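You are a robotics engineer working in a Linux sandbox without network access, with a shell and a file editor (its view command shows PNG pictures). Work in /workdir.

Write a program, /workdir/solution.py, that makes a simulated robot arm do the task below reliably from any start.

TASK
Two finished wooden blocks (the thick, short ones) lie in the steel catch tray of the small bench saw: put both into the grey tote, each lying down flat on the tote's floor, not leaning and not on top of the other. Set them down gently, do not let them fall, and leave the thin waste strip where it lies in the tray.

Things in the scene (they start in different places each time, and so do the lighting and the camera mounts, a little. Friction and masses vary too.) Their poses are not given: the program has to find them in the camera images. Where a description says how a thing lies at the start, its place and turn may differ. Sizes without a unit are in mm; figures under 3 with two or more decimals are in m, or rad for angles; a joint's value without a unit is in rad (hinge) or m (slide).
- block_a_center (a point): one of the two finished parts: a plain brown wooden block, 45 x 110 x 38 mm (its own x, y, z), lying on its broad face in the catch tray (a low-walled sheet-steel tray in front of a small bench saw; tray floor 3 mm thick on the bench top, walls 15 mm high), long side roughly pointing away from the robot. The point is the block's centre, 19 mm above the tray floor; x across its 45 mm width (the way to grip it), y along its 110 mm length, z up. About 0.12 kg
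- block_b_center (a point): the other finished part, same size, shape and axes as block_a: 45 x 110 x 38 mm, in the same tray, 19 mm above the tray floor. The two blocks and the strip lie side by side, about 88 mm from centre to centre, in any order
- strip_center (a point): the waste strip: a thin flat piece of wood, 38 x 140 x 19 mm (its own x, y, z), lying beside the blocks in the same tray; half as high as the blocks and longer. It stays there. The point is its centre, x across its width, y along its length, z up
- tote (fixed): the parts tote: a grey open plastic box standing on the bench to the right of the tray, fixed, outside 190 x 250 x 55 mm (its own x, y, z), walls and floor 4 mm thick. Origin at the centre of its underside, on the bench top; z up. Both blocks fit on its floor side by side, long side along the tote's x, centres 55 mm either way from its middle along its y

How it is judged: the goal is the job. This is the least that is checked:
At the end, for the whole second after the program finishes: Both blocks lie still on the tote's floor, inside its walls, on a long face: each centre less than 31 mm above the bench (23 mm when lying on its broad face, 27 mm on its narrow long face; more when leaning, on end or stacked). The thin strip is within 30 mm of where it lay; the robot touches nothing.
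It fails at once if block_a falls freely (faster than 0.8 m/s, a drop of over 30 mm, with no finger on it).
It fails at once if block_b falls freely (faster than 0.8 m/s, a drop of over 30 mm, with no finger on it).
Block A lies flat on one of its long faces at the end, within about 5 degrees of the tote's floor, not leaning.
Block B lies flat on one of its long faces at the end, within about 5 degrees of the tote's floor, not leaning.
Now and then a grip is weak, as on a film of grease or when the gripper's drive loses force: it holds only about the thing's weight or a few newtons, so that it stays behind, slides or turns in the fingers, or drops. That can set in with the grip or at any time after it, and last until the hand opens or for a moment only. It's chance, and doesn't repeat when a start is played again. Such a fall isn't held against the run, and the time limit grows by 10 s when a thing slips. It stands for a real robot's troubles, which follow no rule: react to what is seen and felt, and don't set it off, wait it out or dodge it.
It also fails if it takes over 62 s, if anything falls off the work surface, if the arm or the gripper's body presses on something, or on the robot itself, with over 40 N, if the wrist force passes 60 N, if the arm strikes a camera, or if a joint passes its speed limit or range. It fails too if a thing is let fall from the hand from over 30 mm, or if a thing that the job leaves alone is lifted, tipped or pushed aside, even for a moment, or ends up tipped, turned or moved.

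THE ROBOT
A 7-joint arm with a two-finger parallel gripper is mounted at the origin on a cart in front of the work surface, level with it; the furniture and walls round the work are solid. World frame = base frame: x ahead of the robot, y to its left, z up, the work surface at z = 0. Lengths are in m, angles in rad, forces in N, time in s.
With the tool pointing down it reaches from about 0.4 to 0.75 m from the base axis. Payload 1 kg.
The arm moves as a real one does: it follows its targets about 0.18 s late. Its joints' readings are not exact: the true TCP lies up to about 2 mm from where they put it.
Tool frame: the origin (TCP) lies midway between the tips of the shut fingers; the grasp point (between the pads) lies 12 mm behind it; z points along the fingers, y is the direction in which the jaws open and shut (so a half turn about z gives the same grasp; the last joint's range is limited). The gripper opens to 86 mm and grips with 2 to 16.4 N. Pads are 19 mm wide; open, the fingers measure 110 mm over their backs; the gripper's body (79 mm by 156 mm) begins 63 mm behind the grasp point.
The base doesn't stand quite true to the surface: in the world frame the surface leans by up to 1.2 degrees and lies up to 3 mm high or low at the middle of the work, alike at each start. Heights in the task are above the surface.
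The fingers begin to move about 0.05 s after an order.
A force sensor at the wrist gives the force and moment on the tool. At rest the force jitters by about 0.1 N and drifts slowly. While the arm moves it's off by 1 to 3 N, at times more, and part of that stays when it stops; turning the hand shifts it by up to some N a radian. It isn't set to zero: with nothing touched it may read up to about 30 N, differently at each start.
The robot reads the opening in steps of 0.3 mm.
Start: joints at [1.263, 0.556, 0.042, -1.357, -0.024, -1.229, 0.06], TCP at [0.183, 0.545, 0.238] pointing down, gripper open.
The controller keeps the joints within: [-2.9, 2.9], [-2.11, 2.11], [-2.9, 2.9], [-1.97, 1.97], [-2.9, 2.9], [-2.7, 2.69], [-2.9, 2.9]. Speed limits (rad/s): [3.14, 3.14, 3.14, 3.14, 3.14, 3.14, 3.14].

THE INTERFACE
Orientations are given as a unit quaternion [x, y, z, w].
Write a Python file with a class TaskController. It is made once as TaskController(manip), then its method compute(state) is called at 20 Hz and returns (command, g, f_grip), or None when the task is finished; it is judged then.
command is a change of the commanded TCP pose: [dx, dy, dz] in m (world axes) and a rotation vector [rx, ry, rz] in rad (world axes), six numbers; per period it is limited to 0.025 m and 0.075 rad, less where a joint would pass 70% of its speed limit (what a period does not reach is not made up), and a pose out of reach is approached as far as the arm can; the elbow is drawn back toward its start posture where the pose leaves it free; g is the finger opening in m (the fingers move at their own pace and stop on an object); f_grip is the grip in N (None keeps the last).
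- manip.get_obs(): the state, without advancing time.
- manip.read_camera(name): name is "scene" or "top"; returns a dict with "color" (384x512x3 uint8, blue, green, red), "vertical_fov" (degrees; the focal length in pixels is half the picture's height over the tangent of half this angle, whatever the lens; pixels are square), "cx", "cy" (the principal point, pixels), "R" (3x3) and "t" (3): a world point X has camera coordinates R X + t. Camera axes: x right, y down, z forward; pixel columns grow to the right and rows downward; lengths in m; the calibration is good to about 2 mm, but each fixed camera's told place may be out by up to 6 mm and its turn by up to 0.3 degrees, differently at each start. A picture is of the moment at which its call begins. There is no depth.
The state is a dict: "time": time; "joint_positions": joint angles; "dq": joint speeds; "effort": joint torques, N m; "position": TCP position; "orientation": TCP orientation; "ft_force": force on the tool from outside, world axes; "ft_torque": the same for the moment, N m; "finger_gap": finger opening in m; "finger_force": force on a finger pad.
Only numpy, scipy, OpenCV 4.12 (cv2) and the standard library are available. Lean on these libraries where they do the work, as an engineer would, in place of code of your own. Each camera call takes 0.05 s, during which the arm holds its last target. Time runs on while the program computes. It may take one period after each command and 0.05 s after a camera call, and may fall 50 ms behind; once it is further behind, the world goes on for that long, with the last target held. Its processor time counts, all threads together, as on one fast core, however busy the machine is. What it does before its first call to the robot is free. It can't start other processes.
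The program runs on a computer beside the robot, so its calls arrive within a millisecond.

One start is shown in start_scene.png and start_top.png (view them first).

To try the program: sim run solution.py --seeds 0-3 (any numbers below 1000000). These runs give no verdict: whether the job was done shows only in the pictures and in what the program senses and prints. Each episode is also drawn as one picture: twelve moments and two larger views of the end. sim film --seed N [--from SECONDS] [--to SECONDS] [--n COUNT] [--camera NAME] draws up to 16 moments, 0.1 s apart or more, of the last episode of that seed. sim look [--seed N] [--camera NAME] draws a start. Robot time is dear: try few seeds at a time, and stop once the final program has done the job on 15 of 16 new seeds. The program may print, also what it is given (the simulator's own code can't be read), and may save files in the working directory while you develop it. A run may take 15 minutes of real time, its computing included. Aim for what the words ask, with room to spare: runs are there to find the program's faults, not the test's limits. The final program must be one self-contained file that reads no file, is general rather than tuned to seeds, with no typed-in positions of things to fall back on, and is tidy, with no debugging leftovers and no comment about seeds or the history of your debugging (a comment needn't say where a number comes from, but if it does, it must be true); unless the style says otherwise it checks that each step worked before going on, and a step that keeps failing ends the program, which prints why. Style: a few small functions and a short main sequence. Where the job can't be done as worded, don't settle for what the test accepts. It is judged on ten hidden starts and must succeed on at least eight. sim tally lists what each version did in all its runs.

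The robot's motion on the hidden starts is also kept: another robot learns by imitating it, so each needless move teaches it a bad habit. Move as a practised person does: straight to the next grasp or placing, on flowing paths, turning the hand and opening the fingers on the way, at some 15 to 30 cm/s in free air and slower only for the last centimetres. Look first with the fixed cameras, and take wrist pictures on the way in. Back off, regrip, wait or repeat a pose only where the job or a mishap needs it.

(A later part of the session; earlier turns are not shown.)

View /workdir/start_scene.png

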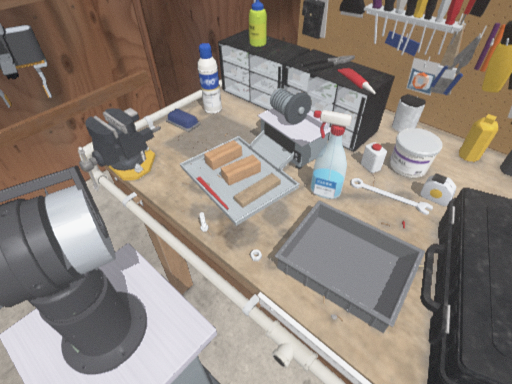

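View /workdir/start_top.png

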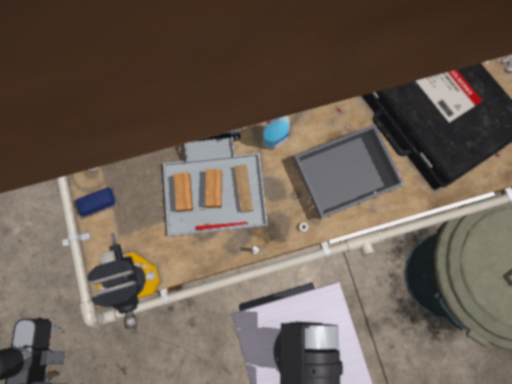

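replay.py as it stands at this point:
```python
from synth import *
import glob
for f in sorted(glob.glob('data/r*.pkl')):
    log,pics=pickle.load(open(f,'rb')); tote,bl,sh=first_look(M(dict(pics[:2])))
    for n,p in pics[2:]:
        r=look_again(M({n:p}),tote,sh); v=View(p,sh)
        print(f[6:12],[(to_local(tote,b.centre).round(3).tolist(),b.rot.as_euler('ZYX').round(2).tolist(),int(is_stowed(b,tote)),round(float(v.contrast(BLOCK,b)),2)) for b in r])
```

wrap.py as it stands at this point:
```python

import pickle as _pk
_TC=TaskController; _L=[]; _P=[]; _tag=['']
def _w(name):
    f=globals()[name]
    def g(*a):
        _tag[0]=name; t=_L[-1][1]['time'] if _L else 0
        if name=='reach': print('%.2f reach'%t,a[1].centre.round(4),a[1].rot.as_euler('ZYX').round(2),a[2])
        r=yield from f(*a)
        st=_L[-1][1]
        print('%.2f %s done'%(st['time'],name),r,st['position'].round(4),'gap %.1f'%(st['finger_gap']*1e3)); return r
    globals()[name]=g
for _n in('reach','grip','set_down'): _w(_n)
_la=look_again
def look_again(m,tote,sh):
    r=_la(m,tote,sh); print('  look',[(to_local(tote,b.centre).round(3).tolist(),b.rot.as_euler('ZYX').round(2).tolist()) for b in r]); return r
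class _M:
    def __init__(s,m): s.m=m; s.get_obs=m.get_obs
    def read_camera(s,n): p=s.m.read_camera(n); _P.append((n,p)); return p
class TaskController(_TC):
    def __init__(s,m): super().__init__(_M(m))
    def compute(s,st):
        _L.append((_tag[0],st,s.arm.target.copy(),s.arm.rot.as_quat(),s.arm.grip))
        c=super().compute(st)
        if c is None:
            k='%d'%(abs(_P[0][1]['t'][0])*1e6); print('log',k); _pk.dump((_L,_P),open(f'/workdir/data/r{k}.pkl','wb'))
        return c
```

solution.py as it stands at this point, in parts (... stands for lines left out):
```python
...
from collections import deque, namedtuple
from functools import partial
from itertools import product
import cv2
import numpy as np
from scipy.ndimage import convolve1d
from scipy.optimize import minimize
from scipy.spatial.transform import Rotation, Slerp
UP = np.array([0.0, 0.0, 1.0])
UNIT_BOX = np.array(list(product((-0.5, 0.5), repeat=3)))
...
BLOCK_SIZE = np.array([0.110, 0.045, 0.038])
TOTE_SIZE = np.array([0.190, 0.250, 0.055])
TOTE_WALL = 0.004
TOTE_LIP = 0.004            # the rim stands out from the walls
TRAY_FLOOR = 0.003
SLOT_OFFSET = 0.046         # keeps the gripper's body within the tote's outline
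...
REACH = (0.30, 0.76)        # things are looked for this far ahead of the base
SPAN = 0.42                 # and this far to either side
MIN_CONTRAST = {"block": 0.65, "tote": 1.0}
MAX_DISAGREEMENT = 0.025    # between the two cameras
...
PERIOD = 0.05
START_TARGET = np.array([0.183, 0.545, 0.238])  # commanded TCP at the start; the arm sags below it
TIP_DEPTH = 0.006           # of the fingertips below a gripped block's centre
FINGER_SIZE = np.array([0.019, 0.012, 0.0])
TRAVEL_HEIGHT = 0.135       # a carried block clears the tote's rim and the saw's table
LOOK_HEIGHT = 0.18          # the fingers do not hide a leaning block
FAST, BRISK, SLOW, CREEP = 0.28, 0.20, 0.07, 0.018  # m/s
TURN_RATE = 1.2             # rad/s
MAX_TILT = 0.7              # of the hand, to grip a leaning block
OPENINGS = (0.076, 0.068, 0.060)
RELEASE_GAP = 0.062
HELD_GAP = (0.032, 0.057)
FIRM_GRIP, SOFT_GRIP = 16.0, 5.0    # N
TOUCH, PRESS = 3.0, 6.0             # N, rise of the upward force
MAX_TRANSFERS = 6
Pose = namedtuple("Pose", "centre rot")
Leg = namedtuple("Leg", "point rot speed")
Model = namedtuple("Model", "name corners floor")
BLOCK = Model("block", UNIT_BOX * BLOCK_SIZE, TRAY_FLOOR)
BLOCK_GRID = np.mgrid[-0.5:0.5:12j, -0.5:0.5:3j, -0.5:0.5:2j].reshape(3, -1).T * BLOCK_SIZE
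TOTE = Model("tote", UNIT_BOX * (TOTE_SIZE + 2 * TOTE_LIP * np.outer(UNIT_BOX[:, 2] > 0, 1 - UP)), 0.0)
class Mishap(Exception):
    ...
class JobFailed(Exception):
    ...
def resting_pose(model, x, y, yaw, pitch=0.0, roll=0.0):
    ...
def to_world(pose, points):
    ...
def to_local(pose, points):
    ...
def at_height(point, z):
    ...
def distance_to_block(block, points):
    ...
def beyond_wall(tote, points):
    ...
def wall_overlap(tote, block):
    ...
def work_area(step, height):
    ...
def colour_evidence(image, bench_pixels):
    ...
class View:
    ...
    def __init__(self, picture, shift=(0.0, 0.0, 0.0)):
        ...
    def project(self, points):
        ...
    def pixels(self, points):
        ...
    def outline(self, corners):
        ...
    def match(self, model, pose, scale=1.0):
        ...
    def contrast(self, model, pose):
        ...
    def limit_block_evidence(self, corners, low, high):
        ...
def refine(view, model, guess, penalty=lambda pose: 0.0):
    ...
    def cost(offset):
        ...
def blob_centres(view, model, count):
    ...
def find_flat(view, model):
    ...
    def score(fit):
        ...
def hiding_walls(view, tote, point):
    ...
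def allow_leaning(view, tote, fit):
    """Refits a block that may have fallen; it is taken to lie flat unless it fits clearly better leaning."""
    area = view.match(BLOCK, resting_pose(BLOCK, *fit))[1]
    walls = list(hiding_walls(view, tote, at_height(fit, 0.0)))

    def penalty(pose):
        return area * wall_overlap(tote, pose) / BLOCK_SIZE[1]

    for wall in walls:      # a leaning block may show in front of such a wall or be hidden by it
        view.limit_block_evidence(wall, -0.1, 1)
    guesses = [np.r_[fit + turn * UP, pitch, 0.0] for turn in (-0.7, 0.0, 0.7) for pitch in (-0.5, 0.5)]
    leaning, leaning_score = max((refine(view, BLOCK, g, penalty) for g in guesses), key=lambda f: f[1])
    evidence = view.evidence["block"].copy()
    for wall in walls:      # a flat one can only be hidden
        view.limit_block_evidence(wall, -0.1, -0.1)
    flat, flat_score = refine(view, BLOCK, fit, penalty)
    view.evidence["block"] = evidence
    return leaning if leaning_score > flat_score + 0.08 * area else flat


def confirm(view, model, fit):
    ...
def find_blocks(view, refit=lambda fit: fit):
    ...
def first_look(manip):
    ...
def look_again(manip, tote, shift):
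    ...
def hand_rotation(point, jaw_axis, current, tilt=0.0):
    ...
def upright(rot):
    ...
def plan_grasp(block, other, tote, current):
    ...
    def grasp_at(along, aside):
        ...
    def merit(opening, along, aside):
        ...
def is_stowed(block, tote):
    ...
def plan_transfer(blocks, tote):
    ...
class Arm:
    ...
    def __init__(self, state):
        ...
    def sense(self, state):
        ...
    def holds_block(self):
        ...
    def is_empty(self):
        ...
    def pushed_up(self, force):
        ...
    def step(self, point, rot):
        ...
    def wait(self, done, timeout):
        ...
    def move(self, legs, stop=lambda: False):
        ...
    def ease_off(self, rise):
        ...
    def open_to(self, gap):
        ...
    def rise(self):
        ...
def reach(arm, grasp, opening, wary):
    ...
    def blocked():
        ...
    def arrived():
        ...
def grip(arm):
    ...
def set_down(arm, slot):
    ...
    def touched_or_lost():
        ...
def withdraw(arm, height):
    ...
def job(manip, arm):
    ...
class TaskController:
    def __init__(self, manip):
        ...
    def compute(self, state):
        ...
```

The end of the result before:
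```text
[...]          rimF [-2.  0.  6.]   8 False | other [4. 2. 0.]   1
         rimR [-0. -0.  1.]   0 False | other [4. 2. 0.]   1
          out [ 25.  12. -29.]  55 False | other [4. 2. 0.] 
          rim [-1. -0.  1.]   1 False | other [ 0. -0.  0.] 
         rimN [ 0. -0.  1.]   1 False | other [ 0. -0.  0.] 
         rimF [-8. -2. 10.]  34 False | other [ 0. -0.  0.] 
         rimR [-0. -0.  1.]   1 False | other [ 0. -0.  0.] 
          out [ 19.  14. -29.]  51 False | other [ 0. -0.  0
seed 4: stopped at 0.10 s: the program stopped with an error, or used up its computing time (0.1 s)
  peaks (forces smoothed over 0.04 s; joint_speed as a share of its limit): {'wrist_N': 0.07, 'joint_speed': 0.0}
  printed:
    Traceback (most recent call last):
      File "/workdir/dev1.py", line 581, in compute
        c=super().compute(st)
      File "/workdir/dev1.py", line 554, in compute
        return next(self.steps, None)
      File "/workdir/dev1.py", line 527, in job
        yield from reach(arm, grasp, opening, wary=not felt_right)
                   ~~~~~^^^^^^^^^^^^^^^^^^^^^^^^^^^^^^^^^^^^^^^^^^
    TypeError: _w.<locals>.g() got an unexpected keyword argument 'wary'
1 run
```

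```bash
cd /workdir; sed -i 's/def g(\*a):/def g(*a,**k):/; s/r=yield from f(\*a)/r=yield from f(*a,**k)/' wrap.py
mkdir -p t; cp synth.py replay.py u.py t/; sed 's/^    return leaning if leaning_score/    print("M %.3f"%((leaning_score-flat_score)\/area),end=" ")\n&/' solution.py > t/solution.py
OMP_NUM_THREADS=1 python3 t/synth.py | cut -c1-62 ; OMP_NUM_THREADS=1 python3 t/replay.py | cut -c1-24 | paste - - - -
(cat solution.py wrap.py; echo "OFF=.098;TURN=1.4"; cat inj3.py) > dev1.py; sim run dev1.py --seeds 4
```

```text
0 [ 0.002 -0.     0.   ] [ 0.436 -0.003  0.022] [0.475 0.168 0
M -0.000 M 0.019        inflat [0. 0. 0.]   0 True | other [-0
M 0.048 M 0.019        narrow [ 3.  1. -4.]   3 True | other [
M -0.003 M 0.019        bywall [ 0. -0.  0.]   0 False | other
M 0.547 M 0.019           rim [-1. -1.  3.]   3 False | other 
M 0.019 M 0.002          rimN [ 17.   7. -29.]  37 True | othe
M 0.682 M 0.019          rimF [-0. -0.  3.]   6 False | other 
M 0.356 M 0.019          rimR [ 1.  0. -1.]   2 False | other 
M 0.017 M 0.019           out [ 23.  13. -29.]  54 False | oth
M 0.014 M 0.019      traywall [ 5.  6. -9.]  12 False | other 
1 [-0.002  0.005  0.   ] [0.51  0.056 0.022] [0.502 0.144 0.02
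M -0.000 M 0.026        inflat [1. 0. 0.]   0 True | other [-1
M 0.048 M 0.045        narrow [ 3.  1. -4.]   3 True | other [
M 0.045 M 0.017        bywall [ 0.  3. -0.]   5 False | other 
M 0.577 M 0.036           rim [-1. -0.  2.]   0 False | other 
M 0.026 M 0.192          rimN [-1. -0.  2.]   2 False | other 
M 0.691 M 0.045          rimF [-3. -0.  6.]   5 False | other 
M 0.260 M 0.045          rimR [ 1.  1. -1.]   3 False | other 
M 0.040 M 0.045           out [ 25.  15. -29.]  60 False | oth
M 0.026 M 0.058      traywall [ 9.  7. -9.]  10 False | other 
4 [0.001 0.001 0.   ] [0.485 0.08  0.022] [0.47  0.166 0.022] 
M 0.026 M -0.030        inflat [1. 0. 0.]   0 True | other [-0
M 0.059 M 0.024        narrow [ 3.  1. -3.]   3 True | other [
M 0.014 M 0.026        bywall [1. 0. 0.]   1 False | other [-0
M 0.562 M 0.026           rim [-2. -2.  5.]   6 False | other 
M 0.024 M -0.018          rimN [ 16.   7. -29.]  38 True | oth
M 0.661 M 0.026          rimF [-1. -1.  4.]   7 False | other 
M 0.284 M 0.026          rimR [-0. -0.  1.]   0 False | other 
M 0.026 M 0.059           out [ 21.  15. -29.]  52 False | oth
M 0.009 M 0.026      traywall [ 6.  6. -9.]  13 False | other 
8 [-0.002  0.     0.   ] [0.433 0.113 0.022] [0.44  0.202 0.02
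M -0.009 M 0.041        inflat [ 0.  0. -0.]   1 True | other 
M 0.058 M 0.041        narrow [ 3.  1. -4.]   3 True | other [
M 0.004 M 0.041        bywall [1. 1. 0.]   1 False | other [4.
M 0.553 M 0.041           rim [-2. -1.  3.]   4 False | other 
M 0.041 M 0.191          rimN [-0. -0.  2.]   2 False | other 
M 0.702 M 0.041          rimF [-2.  0.  6.]   8 False | other 
M 0.298 M 0.041          rimR [-0. -0.  1.]   0 False | other 
M 0.023 M 0.041           out [ 25.  12. -29.]  55 False | oth
M 0.011 M 0.054      traywall [ 5.  7. -9.]  13 False | other 
10 [-0.001 -0.001  0.   ] [0.438 0.041 0.022] [0.448 0.216 0.0
M 0.001 M 0.018        inflat [1. 0. 0.]   0 True | other [ 0.
M 0.018 M 0.002        narrow [ 2.  2. -4.]   2 True | other [
M 0.004 M 0.018        bywall [ 0.  0. -0.]   0 False | other 
M 0.018 M 0.524           rim [-1. -0.  1.]   1 False | other 
M 0.018 M 0.170          rimN [ 0. -0.  1.]   1 False | other 
M 0.018 M 0.646          rimF [-8. -2. 10.]  34 False | other 
M 0.399 M 0.018          rimR [-0. -0.  1.]   1 False | other 
M 0.068 M 0.018           out [ 19.  14. -29.]  51 False | oth
M 0.018 M 0.021      traywall [ 6.  6. -9.]  13 False | other 
M -0.000 M 0.016 [(array([ 0.48 , -0.321,  0.022]), array([-3.
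M 0.012 M 0.007 [(array([ 0.469, -0.227,  0.022]), array([-3.0
M -0.001 M 0.024 307017 	M 0.048 M 0.018 311068 [	M -0.001 M -0.002 311068	M 0.012 M -0.001 314723 
M 0.004 M 0.046 316955 [	M 0.019 M 0.020 316955 [	M 0.004 M 0.031 318198 [	M 0.008 M 0.016 318198 [
M 0.052 M 0.027 321910 [	M 0.029 M 0.022 321910 [	M 0.046 M 0.025 322203 [	M 0.010 M 0.042 322203 [
M 0.004 M -0.024 322838 	M 0.003 M 0.002 323887 [	M 0.008 M 0.011 324695 [	M 0.002 M -0.017 325089 
M 0.012 M 0.004 325268 [	M 0.027 M 0.015 327417 [	M 0.038 M -0.002 327417 	M 0.622 M 0.018 327476 [
M 0.023 M 0.023 327476 [	M 0.000 M 0.012 327476 [	M 0.003 M -0.000 327934 	M 0.037 M 0.022 329466 [
M -0.001 M 0.039 329466 			
seed 4: ran (25.9 s, 0.95 s of it while the program computed)
  peaks (forces smoothed over 0.04 s; joint_speed as a share of its limit): {'wrist_N': 10.69, 'joint_speed': 0.45}
  printed:
    0.00 reach [0.4852 0.0801 0.016 ] [0.07 0.   3.14] 0.076
    3.52 reach done None [0.4859 0.0798 0.0185] gap 76.1
    3.83 grip done None [0.4858 0.0806 0.0168] gap 45.2
    8.12 set_down done False [ 0.4727 -0.1254  0.0427] gap 56.5
      look [([-0.029, 0.393, -0.005], [-3.02, 0.0, 0.0]), ([-0.005, 0.091, 0.034], [1.6, -0.92, 1.49])]
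    9.03 reach [ 0.4663 -0.1325  0.0567] [ 1.54 -0.7   3.14] 0.076
    12.73 reach done None [ 0.4667 -0.1331  0.0579] gap 76.1
    13.03 grip done None [ 0.4668 -0.133   0.0571] gap 45.2
    16.58 set_down done True [ 0.4588 -0.2733  0.0232] gap 55.9
    16.58 reach [0.4693 0.1661 0.016 ] [0.12 0.   3.14] 0.076
    19.68 reach done None [0.4697 0.1667 0.0189] gap 76.1
    19.98 grip done None [0.4698 0.1668 0.0169] gap 45.4
    23.48 set_down done True [ 0.4676 -0.1815  0.021 ] gap 56.5
      look [([0.005, 0.047, -0.005], [3.01, 0.0, 0.0]), ([-0.003, -0.045, -0.005], [-0.08, 0.0, 0.0])]
    Both blocks lie flat in the tote.
    log 327476
seed 4 drawn, picture: /workdir/pics/film_32_4.png
1 run
```

```bash
cd /workdir; python3 - <<'E'
s=open('solution.py').read()
a='''    guesses = [np.r_[fit + turn * UP, pitch, 0.0] for turn in (-0.7, 0.0, 0.7) for pitch in (-0.5, 0.5)]
'''
assert a in s
s=s.replace(a,'''    nearer = fit[:2] + (view.origin[:2] - fit[:2]) * 0.028 / view.origin[2]    # higher on the line of sight
    guesses = [np.r_[nearer, fit[2] + turn, pitch, 0.0] for turn in (-0.6, 0.0, 0.6) for pitch in (-0.6, 0.6)]
''').replace("flat_score + 0.08 * area","flat_score + 0.1 * area")
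open('solution.py','w').write(s)
E
sed 's/^    return leaning if leaning_score/    print("M %.3f"%((leaning_score-flat_score)\/area),end=" ")\n&/' solution.py > t/solution.py
OMP_NUM_THREADS=1 python3 t/synth.py | cut -c1-56 | paste - - ; OMP_NUM_THREADS=1 python3 t/replay.py | cut -c1-24 | paste - - - -; cat solution.py
```

```text
0 [ 0.002 -0.     0.   ] [ 0.436 -0.003  0.022] [0.475 0	M -0.000 M 0.018        inflat [0. 0. 0.]   0 True | oth
M 0.082 M 0.018        narrow [ 3.  1. -4.]   3 True | o	M 0.001 M 0.018        bywall [ 0. -0.  0.]   0 False | 
M 0.533 M 0.018           rim [-5. -3.  7.]   8 False | 	M 0.018 M 0.195          rimN [ 0. -0.  1.]   1 False | 
M 0.681 M 0.018          rimF [-1.  0.  4.]   6 False | 	M 0.361 M 0.018          rimR [-2.  0.  3.]   4 False | 
M 0.017 M 0.018           out [ 23.  13. -29.]  54 False	M 0.018 M 0.018      traywall [ 5.  6. -9.]  12 False | 
1 [-0.002  0.005  0.   ] [0.51  0.056 0.022] [0.502 0.14	M -0.021 M 0.043        inflat [1. 0. 0.]   0 True | oth
M 0.031 M 0.043        narrow [ 3.  1. -4.]   3 True | o	M 0.043 M 0.016        bywall [ 0.  3. -0.]   5 False | 
M 0.580 M 0.022           rim [-2. -2.  4.]   5 False | 	M 0.043 M 0.197          rimN [ 0. -0.  1.]   1 False | 
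M 0.690 M 0.043          rimF [-3.  0.  5.]   1 False | 	M 0.279 M 0.043          rimR [-0. -0.  1.]   1 False | 
M 0.031 M 0.043           out [ 25.  15. -29.]  60 False	M 0.043 M 0.054      traywall [ 9.  7. -9.]  10 False | 
4 [0.001 0.001 0.   ] [0.485 0.08  0.022] [0.47  0.166 0	M 0.039 M -0.035        inflat [1. 0. 0.]   0 True | oth
M 0.056 M 0.038        narrow [ 3.  1. -3.]   3 True | o	M 0.010 M 0.039        bywall [1. 0. 0.]   1 False | oth
M 0.572 M 0.039           rim [-2. -1.  3.]   4 False | 	M 0.038 M 0.193          rimN [-0. -0.  2.]   2 False | 
M 0.662 M 0.039          rimF [-3. -0.  6.]   4 False | 	M 0.283 M 0.039          rimR [-0. -1.  1.]   1 False | 
M 0.039 M 0.065           out [ 21.  15. -29.]  52 False	M 0.007 M 0.039      traywall [ 6.  6. -9.]  13 False | 
8 [-0.002  0.     0.   ] [0.433 0.113 0.022] [0.44  0.20	M -0.001 M 0.059        inflat [ 0.  0. -0.]   1 True | 
M 0.124 M 0.059        narrow [-0. -0.  2.]   2 True | o	M 0.007 M 0.059        bywall [1. 1. 0.]   1 False | oth
M 0.558 M 0.059           rim [-1. -0.  3.]   4 False | 	M 0.059 M 0.172          rimN [-1.  1.  4.]   4 False | 
M 0.703 M 0.059          rimF [-1.  1.  4.]   5 False | 	M 0.298 M 0.059          rimR [-0. -0.  1.]   2 False | 
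M 0.023 M 0.059           out [ 25.  12. -29.]  55 False	M 0.011 M 0.055      traywall [ 5.  7. -9.]  13 False | 
10 [-0.001 -0.001  0.   ] [0.438 0.041 0.022] [0.448 0.2	M -0.025 M 0.025        inflat [1. 0. 0.]   0 True | oth
M 0.025 M -0.002        narrow [ 2.  2. -4.]   2 True | 	M -0.002 M 0.025        bywall [ 0.  0. -0.]   0 False |
M 0.025 M 0.523           rim [-2. -1.  3.]   2 False | 	M 0.025 M 0.184          rimN [ 1. -0.  2.]   2 False | 
M 0.025 M 0.646          rimF [-1.  0.  3.]   5 False | 	M 0.399 M 0.025          rimR [ 0. -0.  0.]   1 False | 
M 0.067 M 0.025           out [ 19.  14. -29.]  51 False	M 0.025 M 0.019      traywall [ 6.  6. -9.]  13 False | 
M 0.004 M 0.020 [(array([ 0.48 , -0.321,  0.022]), array	M 0.007 M 0.007 [(array([ 0.469, -0.227,  0.022]), array
M -0.010 M 0.020 307017 	M 0.048 M 0.011 311068 [	M -0.009 M -0.037 311068	M 0.009 M 0.011 314723 [
M 0.003 M 0.050 316955 [	M 0.006 M 0.020 316955 [	M 0.004 M 0.034 318198 [	M 0.005 M 0.013 318198 [
M 0.086 M 0.026 321910 [	M 0.033 M 0.019 321910 [	M 0.044 M 0.026 322203 [	M 0.011 M 0.043 322203 [
M 0.015 M 0.009 322838 [	M 0.007 M -0.034 323887 	M -0.026 M 0.012 324695 	M 0.003 M 0.004 325089 [
M 0.012 M 0.004 325268 [	M 0.025 M 0.018 327417 [	M 0.041 M 0.000 327417 [	M 0.024 M 0.762 327476 [
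M -0.032 M 0.005 327476 	M -0.000 M -0.000 327934	M 0.038 M 0.018 329466 [	M 0.008 M 0.040 329466 [
"""Moves the two finished blocks from the saw's catch tray into the tote.

The blocks and the tote are found by fitting the outlines of boxes of their known sizes
to colour maps of the fixed cameras. The motions are generators that yield one command
per control period; the main sequence is `job`, at the end.
"""
from collections import deque, namedtuple
from functools import partial
from itertools import product

import cv2
import numpy as np
from scipy.ndimage import convolve1d
from scipy.optimize import minimize
from scipy.spatial.transform import Rotation, Slerp

UP = np.array([0.0, 0.0, 1.0])
UNIT_BOX = np.array(list(product((-0.5, 0.5), repeat=3)))

# Things (m). Here a block's own x runs along its length.
BLOCK_SIZE = np.array([0.110, 0.045, 0.038])
TOTE_SIZE = np.array([0.190, 0.250, 0.055])
TOTE_WALL = 0.004
TOTE_LIP = 0.004            # the rim stands out from the walls
TRAY_FLOOR = 0.003
SLOT_OFFSET = 0.046         # keeps the gripper's body within the tote's outline

# Vision
REACH = (0.30, 0.76)        # things are looked for this far ahead of the base
SPAN = 0.42                 # and this far to either side
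MIN_CONTRAST = {"block": 0.65, "tote": 1.0}
MAX_DISAGREEMENT = 0.025    # between the two cameras

# Robot
PERIOD = 0.05
START_TARGET = np.array([0.183, 0.545, 0.238])  # commanded TCP at the start; the arm sags below it
TIP_DEPTH = 0.006           # of the fingertips below a gripped block's centre
FINGER_SIZE = np.array([0.019, 0.012, 0.0])
TRAVEL_HEIGHT = 0.135       # a carried block clears the tote's rim and the saw's table
LOOK_HEIGHT = 0.18          # the fingers do not hide a leaning block
FAST, BRISK, SLOW, CREEP = 0.28, 0.20, 0.07, 0.018  # m/s
TURN_RATE = 1.2             # rad/s
MAX_TILT = 0.7              # of the hand, to grip a leaning block
OPENINGS = (0.076, 0.068, 0.060)
RELEASE_GAP = 0.062
HELD_GAP = (0.032, 0.057)
FIRM_GRIP, SOFT_GRIP = 16.0, 5.0    # N
TOUCH, PRESS = 3.0, 6.0             # N, rise of the upward force
MAX_TRANSFERS = 6

Pose = namedtuple("Pose", "centre rot")
Leg = namedtuple("Leg", "point rot speed")
Model = namedtuple("Model", "name corners floor")
BLOCK = Model("block", UNIT_BOX * BLOCK_SIZE, TRAY_FLOOR)
BLOCK_GRID = np.mgrid[-0.5:0.5:12j, -0.5:0.5:3j, -0.5:0.5:2j].reshape(3, -1).T * BLOCK_SIZE
TOTE = Model("tote", UNIT_BOX * (TOTE_SIZE + 2 * TOTE_LIP * np.outer(UNIT_BOX[:, 2] > 0, 1 - UP)), 0.0)


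class Mishap(Exception):
    """A step went wrong; the job goes on after a fresh look."""


class JobFailed(Exception):
    """The job cannot go on."""


# ------------------------------------------------------------------ geometry

def resting_pose(model, x, y, yaw, pitch=0.0, roll=0.0):
    """The pose whose lowest corner rests on the model's floor."""
    rot = Rotation.from_euler("ZYX", [yaw, pitch, roll])
    return Pose(np.array([x, y, model.floor - rot.apply(model.corners)[:, 2].min()]), rot)


def to_world(pose, points):
    return pose.rot.apply(points) + pose.centre


def to_local(pose, points):
    return pose.rot.inv().apply(points - pose.centre)


def at_height(point, z):
    return np.array([point[0], point[1], z])


def distance_to_block(block, points):
    """The least level distance from the points to the block's footprint; negative inside it."""
    footprint = cv2.convexHull(np.float32(to_world(block, BLOCK.corners)[:, :2]))
    return min(-cv2.pointPolygonTest(footprint, (x, y), True) for x, y, _ in points)


def beyond_wall(tote, points):
    """How far each point lies outside the tote's outer walls; negative inside."""
    return np.max(np.abs(to_local(tote, points)[:, :2]) - TOTE_SIZE[:2] / 2, axis=1)


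def wall_overlap(tote, block):
    """How far the block would have to move in, out or up not to pass through a wall of the tote."""
    points = to_world(block, BLOCK_GRID)
    wall = beyond_wall(tote, points)
    below_rim = TOTE_SIZE[2] - points[np.abs(wall) < 0.006, 2].min(initial=np.inf)
    return max(0.0, min(wall.max(), -wall.min() - TOTE_WALL, below_rim))


# ------------------------------------------------------------------ vision

def work_area(step, height):
    """A grid of points in front of the robot and within its reach."""
    x, y = np.mgrid[REACH[0]:REACH[1]:step, -SPAN:SPAN:step].reshape(2, -1)
    return np.column_stack([x, y, np.full_like(x, height)])[np.hypot(x, y) < REACH[1]]


def colour_evidence(image, bench_pixels):
    """A map for each model: 1 where a pixel has its colour, -1 where not, 0 where the view is barred.

    Colour ratios are used, as shadows change them little, and are scaled to be 1 on the bare bench.
    """
    smooth = cv2.GaussianBlur(np.float32(image), (3, 3), 0.6)
    haze = 0.85 * float(np.percentile(image[::4, ::4], 0.5))
    blue, green, red = cv2.split(cv2.log(np.maximum(smooth - haze, 0) + 4))
    yellow, orange = green - blue, red - (green + blue) / 2
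    dark = (smooth[..., 2] < 60) | (smooth[..., 2] < 115) & (orange > 0.3)
    shelf = cv2.morphologyEx(np.uint8(dark), cv2.MORPH_OPEN, np.ones((41, 41), np.uint8))
    visible = cv2.dilate(shelf, np.ones((7, 7), np.uint8)) == 0
    spots = tuple(bench_pixels.T[::-1])
    bench = visible[spots] & (yellow[spots] > 0.15)
    if not bench.any():
        return {"block": np.zeros_like(red), "tote": np.zeros_like(red)}
    orange /= np.median(orange[spots][bench])
    yellow /= np.median(yellow[spots][bench])
    grey = np.minimum(0.5 - yellow, orange + 0.9)

    # Blocks are more orange than bench and strip, and neither red nor yellow.
    # At a blurred edge the threshold drops to half way between its two sides.
    orange *= visible & (orange < 2.2 * yellow + 0.5) & (yellow < 1.6 * orange + 0.5)
    near = np.ones((5, 5), np.uint8)
    high, low = cv2.dilate(orange, near), cv2.erode(orange, near)
    threshold = np.where(high > 1.3, np.minimum((high + low) / 2, 1.2), 1.2)
    return {"block": np.clip((orange - threshold) / 0.15, -1, 1) * visible,
            "tote": np.clip(grey / 0.25, -1, 1) * visible}


class View:
    """One camera picture; `shift` corrects the camera's told place."""

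    def __init__(self, picture, shift=(0.0, 0.0, 0.0)):
        image = picture["color"]
        self.R = np.asarray(picture["R"])
        self.origin = shift - self.R.T @ picture["t"]
        self.focal = image.shape[0] / 2 / np.tan(np.radians(picture["vertical_fov"]) / 2)
        self.principal = np.array([picture["cx"], picture["cy"]])
        self.limit = np.array(image.shape[1::-1]) - 1
        self.evidence = colour_evidence(image, self.pixels(work_area(0.02, 0.0)))

    def project(self, points):
        seen = (points - self.origin) @ self.R.T
        return np.clip(self.focal * seen[:, :2] / seen[:, 2:] + self.principal, 0, self.limit)

    def pixels(self, points):
        return np.rint(self.project(points)).astype(int)

    def outline(self, corners):
        """The picture window round the corners, and how much (0-255) of each pixel their hull covers."""
        hull = cv2.convexHull(np.float32(self.project(corners)))
        x, y, w, h = cv2.boundingRect(hull)
        fine = np.zeros((3 * h, 3 * w), np.uint8)
        cv2.fillConvexPoly(fine, np.int32(16 * (3 * (hull - (x, y)) + 1)), 255, shift=4)
        return np.s_[y:y + h, x:x + w], cv2.resize(fine, (w, h), interpolation=cv2.INTER_AREA)

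    def match(self, model, pose, scale=1.0):
        """The evidence summed inside the model's outline, and the outline's area."""
        window, cover = self.outline(to_world(pose, scale * model.corners))
        area = max(cv2.sumElems(cover)[0] / 255, 1.0)
        return np.vdot(self.evidence[model.name][window], cover) / 255, area

    def contrast(self, model, pose):
        """How much more evidence there is inside the outline than in a band round it (1.5 at best)."""
        inner, inner_area = self.match(model, pose)
        outer, outer_area = self.match(model, pose, 1.25)
        return inner / inner_area - 0.5 * (outer - inner) / max(outer_area - inner_area, 1.0)

    def limit_block_evidence(self, corners, low, high):
        """Clips the evidence for a block inside the outline of the corners."""
        window, cover = self.outline(corners)
        patch = self.evidence["block"][window]
        patch[cover > 64] = np.clip(patch[cover > 64], low, high)


def refine(view, model, guess, penalty=lambda pose: 0.0):
    """Fits the leading arguments of resting_pose to the view; returns them and their score."""
    steps = np.array([0.01, 0.01, 0.15, 0.2, 0.3])[:len(guess)]

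    def cost(offset):
        pose = resting_pose(model, *(guess + steps * offset))
        return penalty(pose) - view.match(model, pose)[0]

    simplex = np.vstack([np.zeros(len(guess)), np.eye(len(guess))])
    fit = minimize(cost, simplex[0], method="Nelder-Mead",
                   options={"initial_simplex": simplex, "xatol": 0.05, "fatol": 1.0})
    return guess + steps * fit.x, -fit.fun


def blob_centres(view, model, count):
    """Where (x, y) the strongest blobs of the model's colour and size are."""
    size = np.ptp(model.corners, axis=0)
    points = work_area(0.01, model.floor + size[2] / 2)
    width = int(view.focal * size[:2].min() / np.linalg.norm(points.mean(axis=0) - view.origin))
    evidence = view.evidence[model.name]
    blobs = cv2.blur(evidence, (width, width)) - 0.7 * cv2.blur(evidence, (2 * width, 2 * width))
    strength = blobs[tuple(view.pixels(points).T[::-1])]
    for _ in range(count):
        peak = points[np.argmax(strength), :2]
        strength[np.linalg.norm(points[:, :2] - peak, axis=1) < size[:2].min() / 2] = -np.inf
        yield peak


def find_flat(view, model):
    """The best flat-lying instance of the model in the view, as (x, y, yaw)."""
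    def score(fit):
        return view.contrast(model, resting_pose(model, *fit))

    turns = np.outer(np.arange(8) * np.pi / 8, UP)
    guesses = [np.append(centre, 0.0) + turn for centre in blob_centres(view, model, 4) for turn in turns]
    first = refine(view, model, max(guesses, key=score))[0]
    second = refine(view, model, max(first + turns[2:-1], key=score))[0]
    return max(first, second, key=score)


def hiding_walls(view, tote, point):
    """The corners of each wall of the tote that stands between the camera and the point."""
    sides = to_local(tote, np.array([view.origin, point]))
    for axis, sign in product((0, 1), (-1, 1)):
        camera_outside, point_outside = sign * sides[:, axis] > TOTE_SIZE[axis] / 2
        if camera_outside != point_outside:
            yield to_world(tote, TOTE.corners[sign * UNIT_BOX[:, axis] > 0])


def allow_leaning(view, tote, fit):
    """Refits a block that may have fallen; it is taken to lie flat unless it fits clearly better leaning."""
    area = view.match(BLOCK, resting_pose(BLOCK, *fit))[1]
    walls = list(hiding_walls(view, tote, at_height(fit, 0.0)))

    def penalty(pose):
        return area * wall_overlap(tote, pose) / BLOCK_SIZE[1]

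    for wall in walls:      # a leaning block may show in front of such a wall or be hidden by it
        view.limit_block_evidence(wall, -0.1, 1)
    nearer = fit[:2] + (view.origin[:2] - fit[:2]) * 0.028 / view.origin[2]    # higher on the line of sight
    guesses = [np.r_[nearer, fit[2] + turn, pitch, 0.0] for turn in (-0.6, 0.0, 0.6) for pitch in (-0.6, 0.6)]
    leaning, leaning_score = max((refine(view, BLOCK, g, penalty) for g in guesses), key=lambda f: f[1])
    evidence = view.evidence["block"].copy()
    for wall in walls:      # a flat one can only be hidden
        view.limit_block_evidence(wall, -0.1, -0.1)
    flat, flat_score = refine(view, BLOCK, fit, penalty)
    view.evidence["block"] = evidence
    return leaning if leaning_score > flat_score + 0.1 * area else flat


def confirm(view, model, fit):
    """Returns the fit if the view bears it out."""
    if view.contrast(model, resting_pose(model, *fit)) < MIN_CONTRAST[model.name]:
        raise JobFailed(f"a {model.name} cannot be found in the scene picture")
    return fit


def find_blocks(view, refit=lambda fit: fit):
    """Both blocks. Their outlines may touch, so each is fitted with the other blanked out."""
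    evidence = view.evidence["block"]
    fits = [find_flat(view, BLOCK)]
    for _ in range(2):
        view.evidence["block"] = evidence.copy()
        view.limit_block_evidence(to_world(resting_pose(BLOCK, *fits[-1]), BLOCK.corners), -0.1, -0.1)
        fits.append(confirm(view, BLOCK, refit(find_flat(view, BLOCK))))
    return fits[1:]


def first_look(manip):
    """The tote, the blocks, and the scene camera's correction: half way to the top camera's reading."""
    scene, top = (View(manip.read_camera(name)) for name in ("scene", "top"))
    tote = confirm(scene, TOTE, find_flat(scene, TOTE))
    blocks, offsets = find_blocks(scene), []
    for block in blocks:
        from_top = refine(top, BLOCK, block)[0]
        in_sight = top.contrast(BLOCK, resting_pose(BLOCK, *from_top)) > MIN_CONTRAST["block"]
        if in_sight and np.linalg.norm((from_top - block)[:2]) < MAX_DISAGREEMENT:
            offsets.append(at_height(from_top - block, 0.0))
            block[2] = (block[2] + from_top[2]) / 2
    shift = np.mean(offsets, axis=0) / 2 if offsets else np.zeros(3)
    return resting_pose(TOTE, *(tote + shift)), [resting_pose(BLOCK, *(b + shift)) for b in blocks], shift


def look_again(manip, tote, shift):
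    """Both blocks, however they lie. The arm stands in the top camera's way, so only the other is used."""
    scene = View(manip.read_camera("scene"), shift)
    return [resting_pose(BLOCK, *fit) for fit in find_blocks(scene, partial(allow_leaning, scene, tote))]


# ------------------------------------------------------------------ planning

def hand_rotation(point, jaw_axis, current, tilt=0.0):
    """Fingers down, jaws along the axis, the way round nearest `current` that suits the last joint's range."""
    radial = np.arctan2(point[1], point[0])
    middle = np.clip(current.as_euler("ZYX")[0], radial - 0.7, radial + 0.7)
    yaw = middle + (np.arctan2(jaw_axis[1], jaw_axis[0]) - middle) % np.pi - np.pi / 2
    return Rotation.from_euler("ZYX", [yaw, tilt, np.pi])


def upright(rot):
    """The hand's rotation with the fingers pointing straight down."""
    return Rotation.from_euler("ZYX", [rot.as_euler("ZYX")[0], 0.0, np.pi])


def plan_grasp(block, other, tote, current):
    """The TCP pose and opening that leave the fingers most room, as near the block's centre as may be."""
    length, *across = block.rot.as_matrix().T
    jaw_axis = min(across, key=lambda axis: abs(axis[2]))
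    ahead = hand_rotation(block.centre, jaw_axis, current).apply([1, 0, 0])
    pitch = np.arctan(-length[2] / (length @ ahead))
    rot = hand_rotation(block.centre, jaw_axis, current, np.clip(pitch, -MAX_TILT, MAX_TILT))

    def grasp_at(along, aside):
        return Pose(block.centre + rot.apply([along, aside, TIP_DEPTH]), rot)

    def merit(opening, along, aside):
        room = [0.012, (opening - BLOCK_SIZE[1]) / 2 - abs(aside)]
        for side in (-1, 1):
            middle = [0, side * (opening + FINGER_SIZE[1]) / 2, 0]
            finger = to_world(grasp_at(along, aside), UNIT_BOX[::2] * FINGER_SIZE + middle)
            wall = beyond_wall(tote, finger)
            room += [distance_to_block(other, finger), max(wall.min() - TOTE_LIP, -wall.max() - TOTE_WALL)]
        return min(room) - 0.1 * (abs(along) + abs(aside) - opening)

    options = product(OPENINGS, (0.0, -0.02, 0.02), (0.0, -0.005, 0.005, -0.01, 0.01))
    opening, along, aside = max(options, key=lambda option: merit(*option))
    return grasp_at(along, aside), opening


def is_stowed(block, tote):
    """Whether the block lies on a long face on the tote's floor."""
    inside = beyond_wall(tote, to_world(block, BLOCK.corners)).max() < 0.008
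    return inside and block.centre[2] < TOTE_WALL + BLOCK_SIZE[1] / 2 + 0.004


def plan_transfer(blocks, tote):
    """Which block to move next, the other block, and a free place in the tote.

    The nearer block goes first and to the far place, so that no block is carried over the other.
    A block that has fallen flat into the tote is moved only if it leaves no room for the other.
    """
    slots = [to_world(tote, [0, side * SLOT_OFFSET, 0]) for side in (-1, 1)]
    slots = [Pose(at_height(slot, TOTE_WALL + BLOCK_SIZE[2] / 2), tote.rot) for slot in slots]
    slots.sort(key=lambda slot: slot.centre[1])
    blocks = sorted(blocks, key=lambda b: (is_stowed(b, tote), np.linalg.norm(b.centre - tote.centre)))
    for block, other in (blocks, blocks[::-1]):
        for slot in slots:
            if distance_to_block(other, to_world(slot, BLOCK_GRID)) > 0.025:
                return block, other, slot
    raise JobFailed("there is no free place in the tote")


# ------------------------------------------------------------------ motion

class Arm:
    """The commanded pose and grip, and what the robot feels."""

    def __init__(self, state):
        self.target = START_TARGET
        self.rot = upright(Rotation.from_quat(state["orientation"]))
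        self.opening, self.grip = OPENINGS[0], FIRM_GRIP
        self.lift_forces = deque(maxlen=14)
        self.sense(state)

    def sense(self, state):
        self.position = np.array(state["position"])
        self.gap, self.pad_force = state["finger_gap"], state["finger_force"]
        self.lift_forces.append(state["ft_force"][2])

    def holds_block(self):
        return HELD_GAP[0] < self.gap < HELD_GAP[1]

    def is_empty(self):
        return self.gap < HELD_GAP[0] / 2

    def pushed_up(self, force):
        """Whether the upward force has just risen by this much; the sensor has no fixed zero."""
        return self.lift_forces[-1] - np.median(self.lift_forces) > force

    def step(self, point, rot):
        shift = point - self.target
        shift *= 0.025 / max(np.linalg.norm(shift), 0.025)
        command = np.r_[shift, (rot * self.rot.inv()).as_rotvec()]
        self.target, self.rot = self.target + shift, rot
        yield command, self.opening, self.grip

    def wait(self, done, timeout):
        """Holds still until done() or the timeout; returns done()."""
        for _ in range(round(timeout / PERIOD)):
            if done():
                break
            yield from self.step(self.target, self.rot)
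        return done()

    def move(self, legs, stop=lambda: False):
        """Flows through the legs with rounded corners; returns whether stop() cut it short."""
        points = np.array([self.target] + [leg.point for leg in legs])
        rots = Rotation.concatenate([self.rot] + [leg.rot for leg in legs])
        travel = np.linalg.norm(np.diff(points, axis=0), axis=1) / [leg.speed for leg in legs]
        turn = (rots[1:] * rots[:-1].inv()).magnitude() / TURN_RATE
        knots = np.r_[0, np.cumsum(np.maximum(travel, turn) + 1e-6)]
        window = np.hanning(11)[1:-1]
        lead = len(window) // 2 * PERIOD
        times = np.clip(np.arange(PERIOD - lead, knots[-1] + lead + PERIOD, PERIOD), 0, knots[-1])
        path = np.column_stack([np.interp(times, knots, axis) for axis in points.T]
                               + [(Slerp(knots, rots)(times) * self.rot.inv()).as_rotvec()])
        path = convolve1d(path, window / window.sum(), axis=0, mode="nearest")
        for point, rot in zip(path[:, :3], Rotation.from_rotvec(path[:, 3:]) * self.rot):
            yield from self.step(point, rot)
            if stop():
                return True
        return False

    def ease_off(self, rise):
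        """After a contact, takes back the lead that the target has over the lagging arm."""
        rest = at_height(self.target, self.position[2] + rise)
        while not np.allclose(self.target, rest):
            yield from self.step(rest, self.rot)

    def open_to(self, gap):
        self.opening, self.grip = gap, FIRM_GRIP
        if not (yield from self.wait(lambda: self.gap > gap - 0.008 and self.pad_force < 1, 1.5)):
            raise JobFailed("the fingers do not open")

    def rise(self):
        """The leg straight up to travelling height."""
        return Leg(at_height(self.target, max(self.target[2], TRAVEL_HEIGHT)), self.rot, FAST)


def reach(arm, grasp, opening, wary):
    """Brings the open fingers round the block; more slowly if `wary` of what lies beside it."""
    arm.opening = opening
    top = arm.rise()
    back = grasp.rot.apply(-UP)
    hover = grasp.centre + 0.085 * back
    away = at_height(top.point - hover, 0.0)
    glide = at_height(hover + away * 0.12 / max(np.linalg.norm(away), 0.24), top.point[2])
    ways = (glide, hover, grasp.centre + 0.03 * back, grasp.centre)
    speeds = (FAST, BRISK, SLOW, SLOW / 2) if wary else (FAST, FAST, BRISK, SLOW)
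    legs = [top] + [Leg(point, grasp.rot, speed) for point, speed in zip(ways, speeds)]

    def blocked():
        return np.linalg.norm(arm.position - grasp.centre) < 0.08 and arm.pushed_up(PRESS)

    def arrived():
        return np.linalg.norm(arm.position - grasp.centre) < 0.004

    if not (yield from arm.move(legs, blocked)):
        yield from arm.wait(lambda: arrived() or blocked(), 0.6)
    if blocked():
        yield from arm.ease_off(0.003)
        if (arm.position - grasp.centre) @ back > 0.013:
            raise Mishap("a finger landed on something beside the block")
    elif np.linalg.norm(arm.position - grasp.centre) > 0.008:
        raise Mishap("the hand did not get to the block")


def grip(arm):
    """Closes the fingers and checks that they hold a block firmly; a weak grip is taken anew."""
    for _ in range(2):
        arm.opening = 0.0
        if (yield from arm.wait(lambda: arm.holds_block() and arm.pad_force > 0.7 * FIRM_GRIP, 0.9)):
            return
        if not arm.holds_block():
            raise Mishap("the fingers missed the block")
        print("Mishap: the grip is weak.")
        yield from arm.open_to(RELEASE_GAP)
    raise Mishap("the grip stays weak")


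def set_down(arm, slot):
    """Carries the block to the slot and lowers it until it rests; returns whether it felt as expected."""
    rot = hand_rotation(slot.centre, slot.rot.apply([0, 1, 0]), arm.rot)
    seat = slot.centre - TIP_DEPTH * UP
    creep = Leg(seat - 0.025 * UP, rot, CREEP)
    top, above = arm.rise(), at_height(seat, TRAVEL_HEIGHT)
    way = above - top.point
    bend = top.point + way * [0.3 if way[0] > 0 else 0.75, 0.75, 1]     # forward only once past the saw
    legs = [top, Leg(bend, rot, FAST), Leg(above, rot, FAST),
            Leg(seat + 0.04 * UP, rot, BRISK), Leg(seat + 0.015 * UP, rot, SLOW), creep]

    def touched_or_lost():
        above_seat = arm.position - seat
        lowering = arm.target[2] < arm.position[2] < 0.11 and np.linalg.norm(above_seat[:2]) < 0.02
        force = TOUCH if above_seat[2] < 0.025 else PRESS
        return arm.is_empty() or lowering and arm.pushed_up(force)

    stopped = yield from arm.move(legs, touched_or_lost)
    as_expected = abs(arm.position[2] - seat[2] - 0.002) < 0.010
    if not arm.is_empty() and arm.position[2] > seat[2] and not as_expected:
        # The block has slid or turned in the fingers: a soft grip lets the floor level it.
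        yield from arm.ease_off(0.0)
        arm.grip = SOFT_GRIP
        stopped = yield from arm.move([creep], lambda: arm.is_empty() or arm.pushed_up(PRESS))
    if arm.is_empty():
        raise Mishap("the block slipped out of the fingers")
    arm.opening = RELEASE_GAP
    yield from arm.ease_off(0.0)
    yield from arm.open_to(RELEASE_GAP)
    return stopped and as_expected


def withdraw(arm, height):
    """Lifts the open hand clear of the scene camera's view of the bench."""
    top = at_height(arm.target, height)
    yield from arm.move([arm.rise(), Leg(top, upright(arm.rot), FAST)])
    yield from arm.wait(lambda: abs(arm.position[2] - height) < 0.01, 0.5)


# ------------------------------------------------------------------ the job

def job(manip, arm):
    tote, blocks, shift = first_look(manip)
    felt_right = True
    for _ in range(MAX_TRANSFERS):
        block, other, slot = plan_transfer(blocks, tote)
        grasp, opening = plan_grasp(block, other, tote, arm.rot)
        try:
            yield from reach(arm, grasp, opening, wary=not felt_right)
            yield from grip(arm)
            felt_right = yield from set_down(arm, slot)
        except Mishap as mishap:
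            print(f"Mishap: {mishap}.")
            felt_right = False
            yield from arm.open_to(max(arm.gap, RELEASE_GAP))
        if felt_right and not is_stowed(other, tote):
            blocks = [slot, other]
            continue
        yield from withdraw(arm, TRAVEL_HEIGHT if felt_right else LOOK_HEIGHT)
        blocks = look_again(manip, tote, shift)
        if all(is_stowed(block, tote) for block in blocks):
            print("Both blocks lie flat in the tote.")
            return
    raise JobFailed(f"the blocks are not both flat in the tote after {MAX_TRANSFERS} tries")


class TaskController:
    def __init__(self, manip):
        cv2.setNumThreads(1)
        self.arm = Arm(manip.get_obs())
        self.steps = job(manip, self.arm)

    def compute(self, state):
        self.arm.sense(state)
        try:
            return next(self.steps, None)
        except JobFailed as failure:
            print(f"Stopping: {failure}.")
            return None
```

```bash
cd /workdir; python3 - <<'E'
import pickle,glob,numpy as np
from scipy.spatial.transform import Rotation as R
for f in sorted(glob.glob('data/r*.pkl')):
    log,_=pickle.load(open(f,'rb')); q=np.array([l[1]['joint_positions'] for l in log]); i=q[:,3].argmin(); l=log[i]
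    g=[l for l in log if l[0]=='grip'][3]
    print(f[6:12],'j4 %.3f j3 %.2f'%(q[i,3],q[i,2]),l[0],'r %.3f z %.3f'%(np.hypot(*l[1]['position'][:2]),l[1]['position'][2]),'| grip r %.3f'%np.hypot(*g[2][:2]),((g[1]['position']-g[2])*1e3).round(1),'%.3f'%(R.from_quat(g[3])*R.from_quat(g[1]['orientation']).inv()).magnitude(),'end',((log[-1][1]['position']-log[-1][2])*1e3).round(1))
E
```

```text
307017 j4 -1.912 j3 -0.25 set_down r 0.435 z 0.022 | grip r 0.441 [ 0.8 -0.1  0.9] 0.001 end [-1.7  0.  -6.8]
311068 j4 -1.949 j3 -0.28 set_down r 0.419 z 0.022 | grip r 0.435 [0.7 0.2 1. ] 0.001 end [-1.9  0.5 -7.1]
314723 j4 -1.930 j3 -0.16 set_down r 0.441 z 0.024 | grip r 0.468 [ 0.8 -0.   1. ] 0.001 end [-1.6  2.2 -8. ]
316955 j4 -1.865 j3 -0.05 reach r 0.454 z 0.136 | grip r 0.502 [0.6 0.5 0.9] 0.002 end [-1.2  1.6 -7.2]
318198 j4 -1.901 j3 -0.08 reach r 0.439 z 0.136 | grip r 0.490 [0.7 0.  1. ] 0.001 end [-1.2  1.7 -7.1]
321910 j4 -1.885 j3 -0.25 set_down r 0.443 z 0.021 | grip r 0.449 [ 0.8 -0.3  1. ] 0.001 end [-1.4  0.5 -7.2]
322203 j4 -1.779 j3 -0.18 set_down r 0.486 z 0.021 | grip r 0.492 [0.6 0.3 0.9] 0.002 end [-2.8 -1.9 -9.9]
322838 j4 -1.925 j3 -0.20 set_down r 0.418 z 0.134 | grip r 0.447 [ 0.8 -0.1  1. ] 0.001 end [-1.   1.5 -6.9]
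323887 j4 -1.803 j3 -0.21 set_down r 0.476 z 0.021 | grip r 0.481 [ 0.7 -0.1  1. ] 0.001 end [-1.5  0.1 -6.7]
324695 j4 -1.830 j3 -0.22 set_down r 0.465 z 0.021 | grip r 0.470 [ 0.8 -0.1  1.1] 0.001 end [-1.2 -0.  -6.5]
325089 j4 -1.956 j3 -0.22 set_down r 0.424 z 0.023 | grip r 0.425 [ 0.8 -0.1  1. ] 0.001 end [-1.7  0.8 -7.6]
325268 j4 -1.926 j3 -0.19 set_down r 0.438 z 0.026 | grip r 0.439 [ 0.8 -0.1  1. ] 0.001 end [-1.3  1.8 -7.1]
327417 j4 -1.892 j3 -0.25 set_down r 0.442 z 0.022 | grip r 0.448 [ 0.8 -0.1  1. ] 0.001 end [-1.5  0.5 -6.6]
327476 j4 -1.843 j3 0.03 set_down r 0.487 z 0.061 | grip r 0.492 [0.7 0.2 0.9] 0.002 end [-1.2  1.2 -7.4]
327934 j4 -1.778 j3 -0.19 set_down r 0.485 z 0.022 | grip r 0.491 [0.7 0.3 1. ] 0.002 end [-1.4  1.1 -6.9]
329466 j4 -1.843 j3 -0.11 set_down r 0.474 z 0.022 | grip r 0.475 [ 0.8 -0.2  1. ] 0.001 end [-0.6  1.3 -6.8]
```

```bash
cd /workdir; (cat solution.py; cat <<'E'
def job(m,arm):
    def H(t): return Rotation.from_euler('ZYX',[0,t,np.pi])
    def go(x,z,t,pre=[]):
        yield from arm.move(pre+[Leg(np.array([x,0,z]),H(t),.25)]); yield from arm.wait(lambda:False,.4)
        s=m.get_obs(); print(x,z,t,s['position'].round(4),Rotation.from_quat(s['orientation']).as_euler('ZYX').round(3),s['joint_positions'].round(3))
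    yield from go(.43,.10,0,[Leg(np.array([.4,.2,.238]),H(0),.28)])
    yield from go(.43,.10,.1)
    yield from go(.38,.10,0)
    yield from go(.45,.10,0)
E
) > probe.py; sim run probe.py --seeds 1
```

```text
seed 1: ran (7.6 s)
  peaks (forces smoothed over 0.04 s; joint_speed as a share of its limit): {'wrist_N': 1.42, 'joint_speed': 0.32}
  printed:
    0.43 0.1 0 [4.308e-01 2.000e-04 1.013e-01] [-0.000e+00 -2.000e-03 -3.141e+00] [ 0.276  0.569 -0.307 -1.892  0.251 -0.716 -0.175]
    0.43 0.1 0.1 [4.300e-01 1.000e-04 1.003e-01] [-1.000e-03  1.000e-01 -3.141e+00] [ 0.254  0.616 -0.292 -1.808  0.224 -0.852 -0.152]
    0.38 0.1 0 [3.813e-01 2.000e-04 1.008e-01] [-0.00e+00 -1.00e-03 -3.14e+00] [ 0.464  0.605 -0.563 -1.962  0.487 -0.71  -0.397]
    0.45 0.1 0 [ 4.489e-01 -3.000e-04  9.870e-02] [-1.00e-03  5.00e-03  3.14e+00] [ 0.393  0.692 -0.515 -1.775  0.451 -0.8   -0.344]
seed 1 drawn, picture: /workdir/pics/film_33_1.png
1 run
```

```bash
cd /workdir; python3 - <<'E'
s=open('solution.py').read()
def rep(a,b):
    global s
    assert a in s,a
    s=s.replace(a,b)
rep("flat_score + 0.1 * area","flat_score + 0.13 * area")
rep("grasp.centre) > 0.008:","grasp.centre) > 0.012:")
rep('''"""After a contact, takes back the lead that the target has over the lagging arm."""
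        rest = at_height(self.target, self.position[2] + rise)''','''"""Ends a descent: takes back the lead that the target has over the lagging arm."""
        rest = at_height(self.target, max(self.target[2], self.position[2] + rise))''')
rep("def ease_off(self, rise):","def ease_off(self, rise=0.0):")
rep('''    as_expected = abs(arm.position[2] - seat[2] - 0.002) < 0.010
    if not arm.is_empty() and arm.position[2] > seat[2] and not as_expected:
        # The block has slid or turned in the fingers: a soft grip lets the floor level it.
        yield from arm.ease_off(0.0)
''','''    early = arm.position[2] - seat[2]
    if early > SEAT_RANGE[1] and not arm.is_empty():
        # The block has slid or turned in the fingers: a soft grip lets the floor level it.
        yield from arm.ease_off()
''')
rep('''    if arm.is_empty():
        raise Mishap("the block slipped out of the fingers")
    arm.opening = RELEASE_GAP
    yield from arm.ease_off(0.0)
    yield from arm.open_to(RELEASE_GAP)
    return stopped and as_expected
''','''    lost, arm.opening = arm.is_empty(), RELEASE_GAP
    yield from arm.ease_off()
    if lost:
        raise Mishap("the block slipped out of the fingers")
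    yield from arm.open_to(RELEASE_GAP)
    return stopped and SEAT_RANGE[0] < early <= SEAT_RANGE[1]
''')
rep("MAX_TRANSFERS = 6","SEAT_RANGE = (-0.008, 0.012)        # a level block meets the floor this near the planned height\nMAX_TRANSFERS = 6")
rep("MAX_TILT = 0.7              # of","MAX_TILT = 0.7              # rad, of")
open('solution.py','w').write(s)
E
sim run solution.py --seeds 100-107
```

```text
seed 100: ran (17.7 s, 0.55 s of it while the program computed)
  peaks (forces smoothed over 0.04 s; joint_speed as a share of its limit): {'wrist_N': 4.72, 'joint_speed': 0.25}
  printed:
    Both blocks lie flat in the tote.
seed 101: ran (17.32 s, 0.42 s of it while the program computed)
  peaks (forces smoothed over 0.04 s; joint_speed as a share of its limit): {'wrist_N': 4.8, 'joint_speed': 0.22}
  printed:
    Both blocks lie flat in the tote.
seed 102: ran (16.37 s, 0.38 s of it while the program computed)
  peaks (forces smoothed over 0.04 s; joint_speed as a share of its limit): {'wrist_N': 9.16, 'joint_speed': 0.21}
  printed:
    Both blocks lie flat in the tote.
seed 103: ran (16.28 s, 0.43 s of it while the program computed)
  peaks (forces smoothed over 0.04 s; joint_speed as a share of its limit): {'wrist_N': 7.71, 'joint_speed': 0.25}
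  printed:
    Both blocks lie flat in the tote.
seed 104: ran (17.1 s, 0.4 s of it while the program computed)
  peaks (forces smoothed over 0.04 s; joint_speed as a share of its limit): {'wrist_N': 9.66, 'joint_speed': 0.21}
  printed:
    Both blocks lie flat in the tote.
seed 105: ran (16.93 s, 0.28 s of it while the program computed)
  peaks (forces smoothed over 0.04 s; joint_speed as a share of its limit): {'wrist_N': 6.11, 'joint_speed': 0.24}
  printed:
    Both blocks lie flat in the tote.
seed 106: ran (16.99 s, 0.24 s of it while the program computed)
  peaks (forces smoothed over 0.04 s; joint_speed as a share of its limit): {'wrist_N': 8.29, 'joint_speed': 0.19}
  printed:
    Both blocks lie flat in the tote.
seed 107: ran (16.94 s, 0.34 s of it while the program computed)
  peaks (forces smoothed over 0.04 s; joint_speed as a share of its limit): {'wrist_N': 7.28, 'joint_speed': 0.2}
  printed:
    Both blocks lie flat in the tote.
seed 100 drawn, picture: /workdir/pics/film_41_100.png
seed 101 drawn, picture: /workdir/pics/film_41_101.png
seed 102 drawn, picture: /workdir/pics/film_41_102.png
seed 103 drawn, picture: /workdir/pics/film_41_103.png
seed 104 drawn, picture: /workdir/pics/film_41_104.png
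seed 105 drawn, picture: /workdir/pics/film_41_105.png
seed 106 drawn, picture: /workdir/pics/film_41_106.png
seed 107 drawn, picture: /workdir/pics/film_41_107.png
8 run
```

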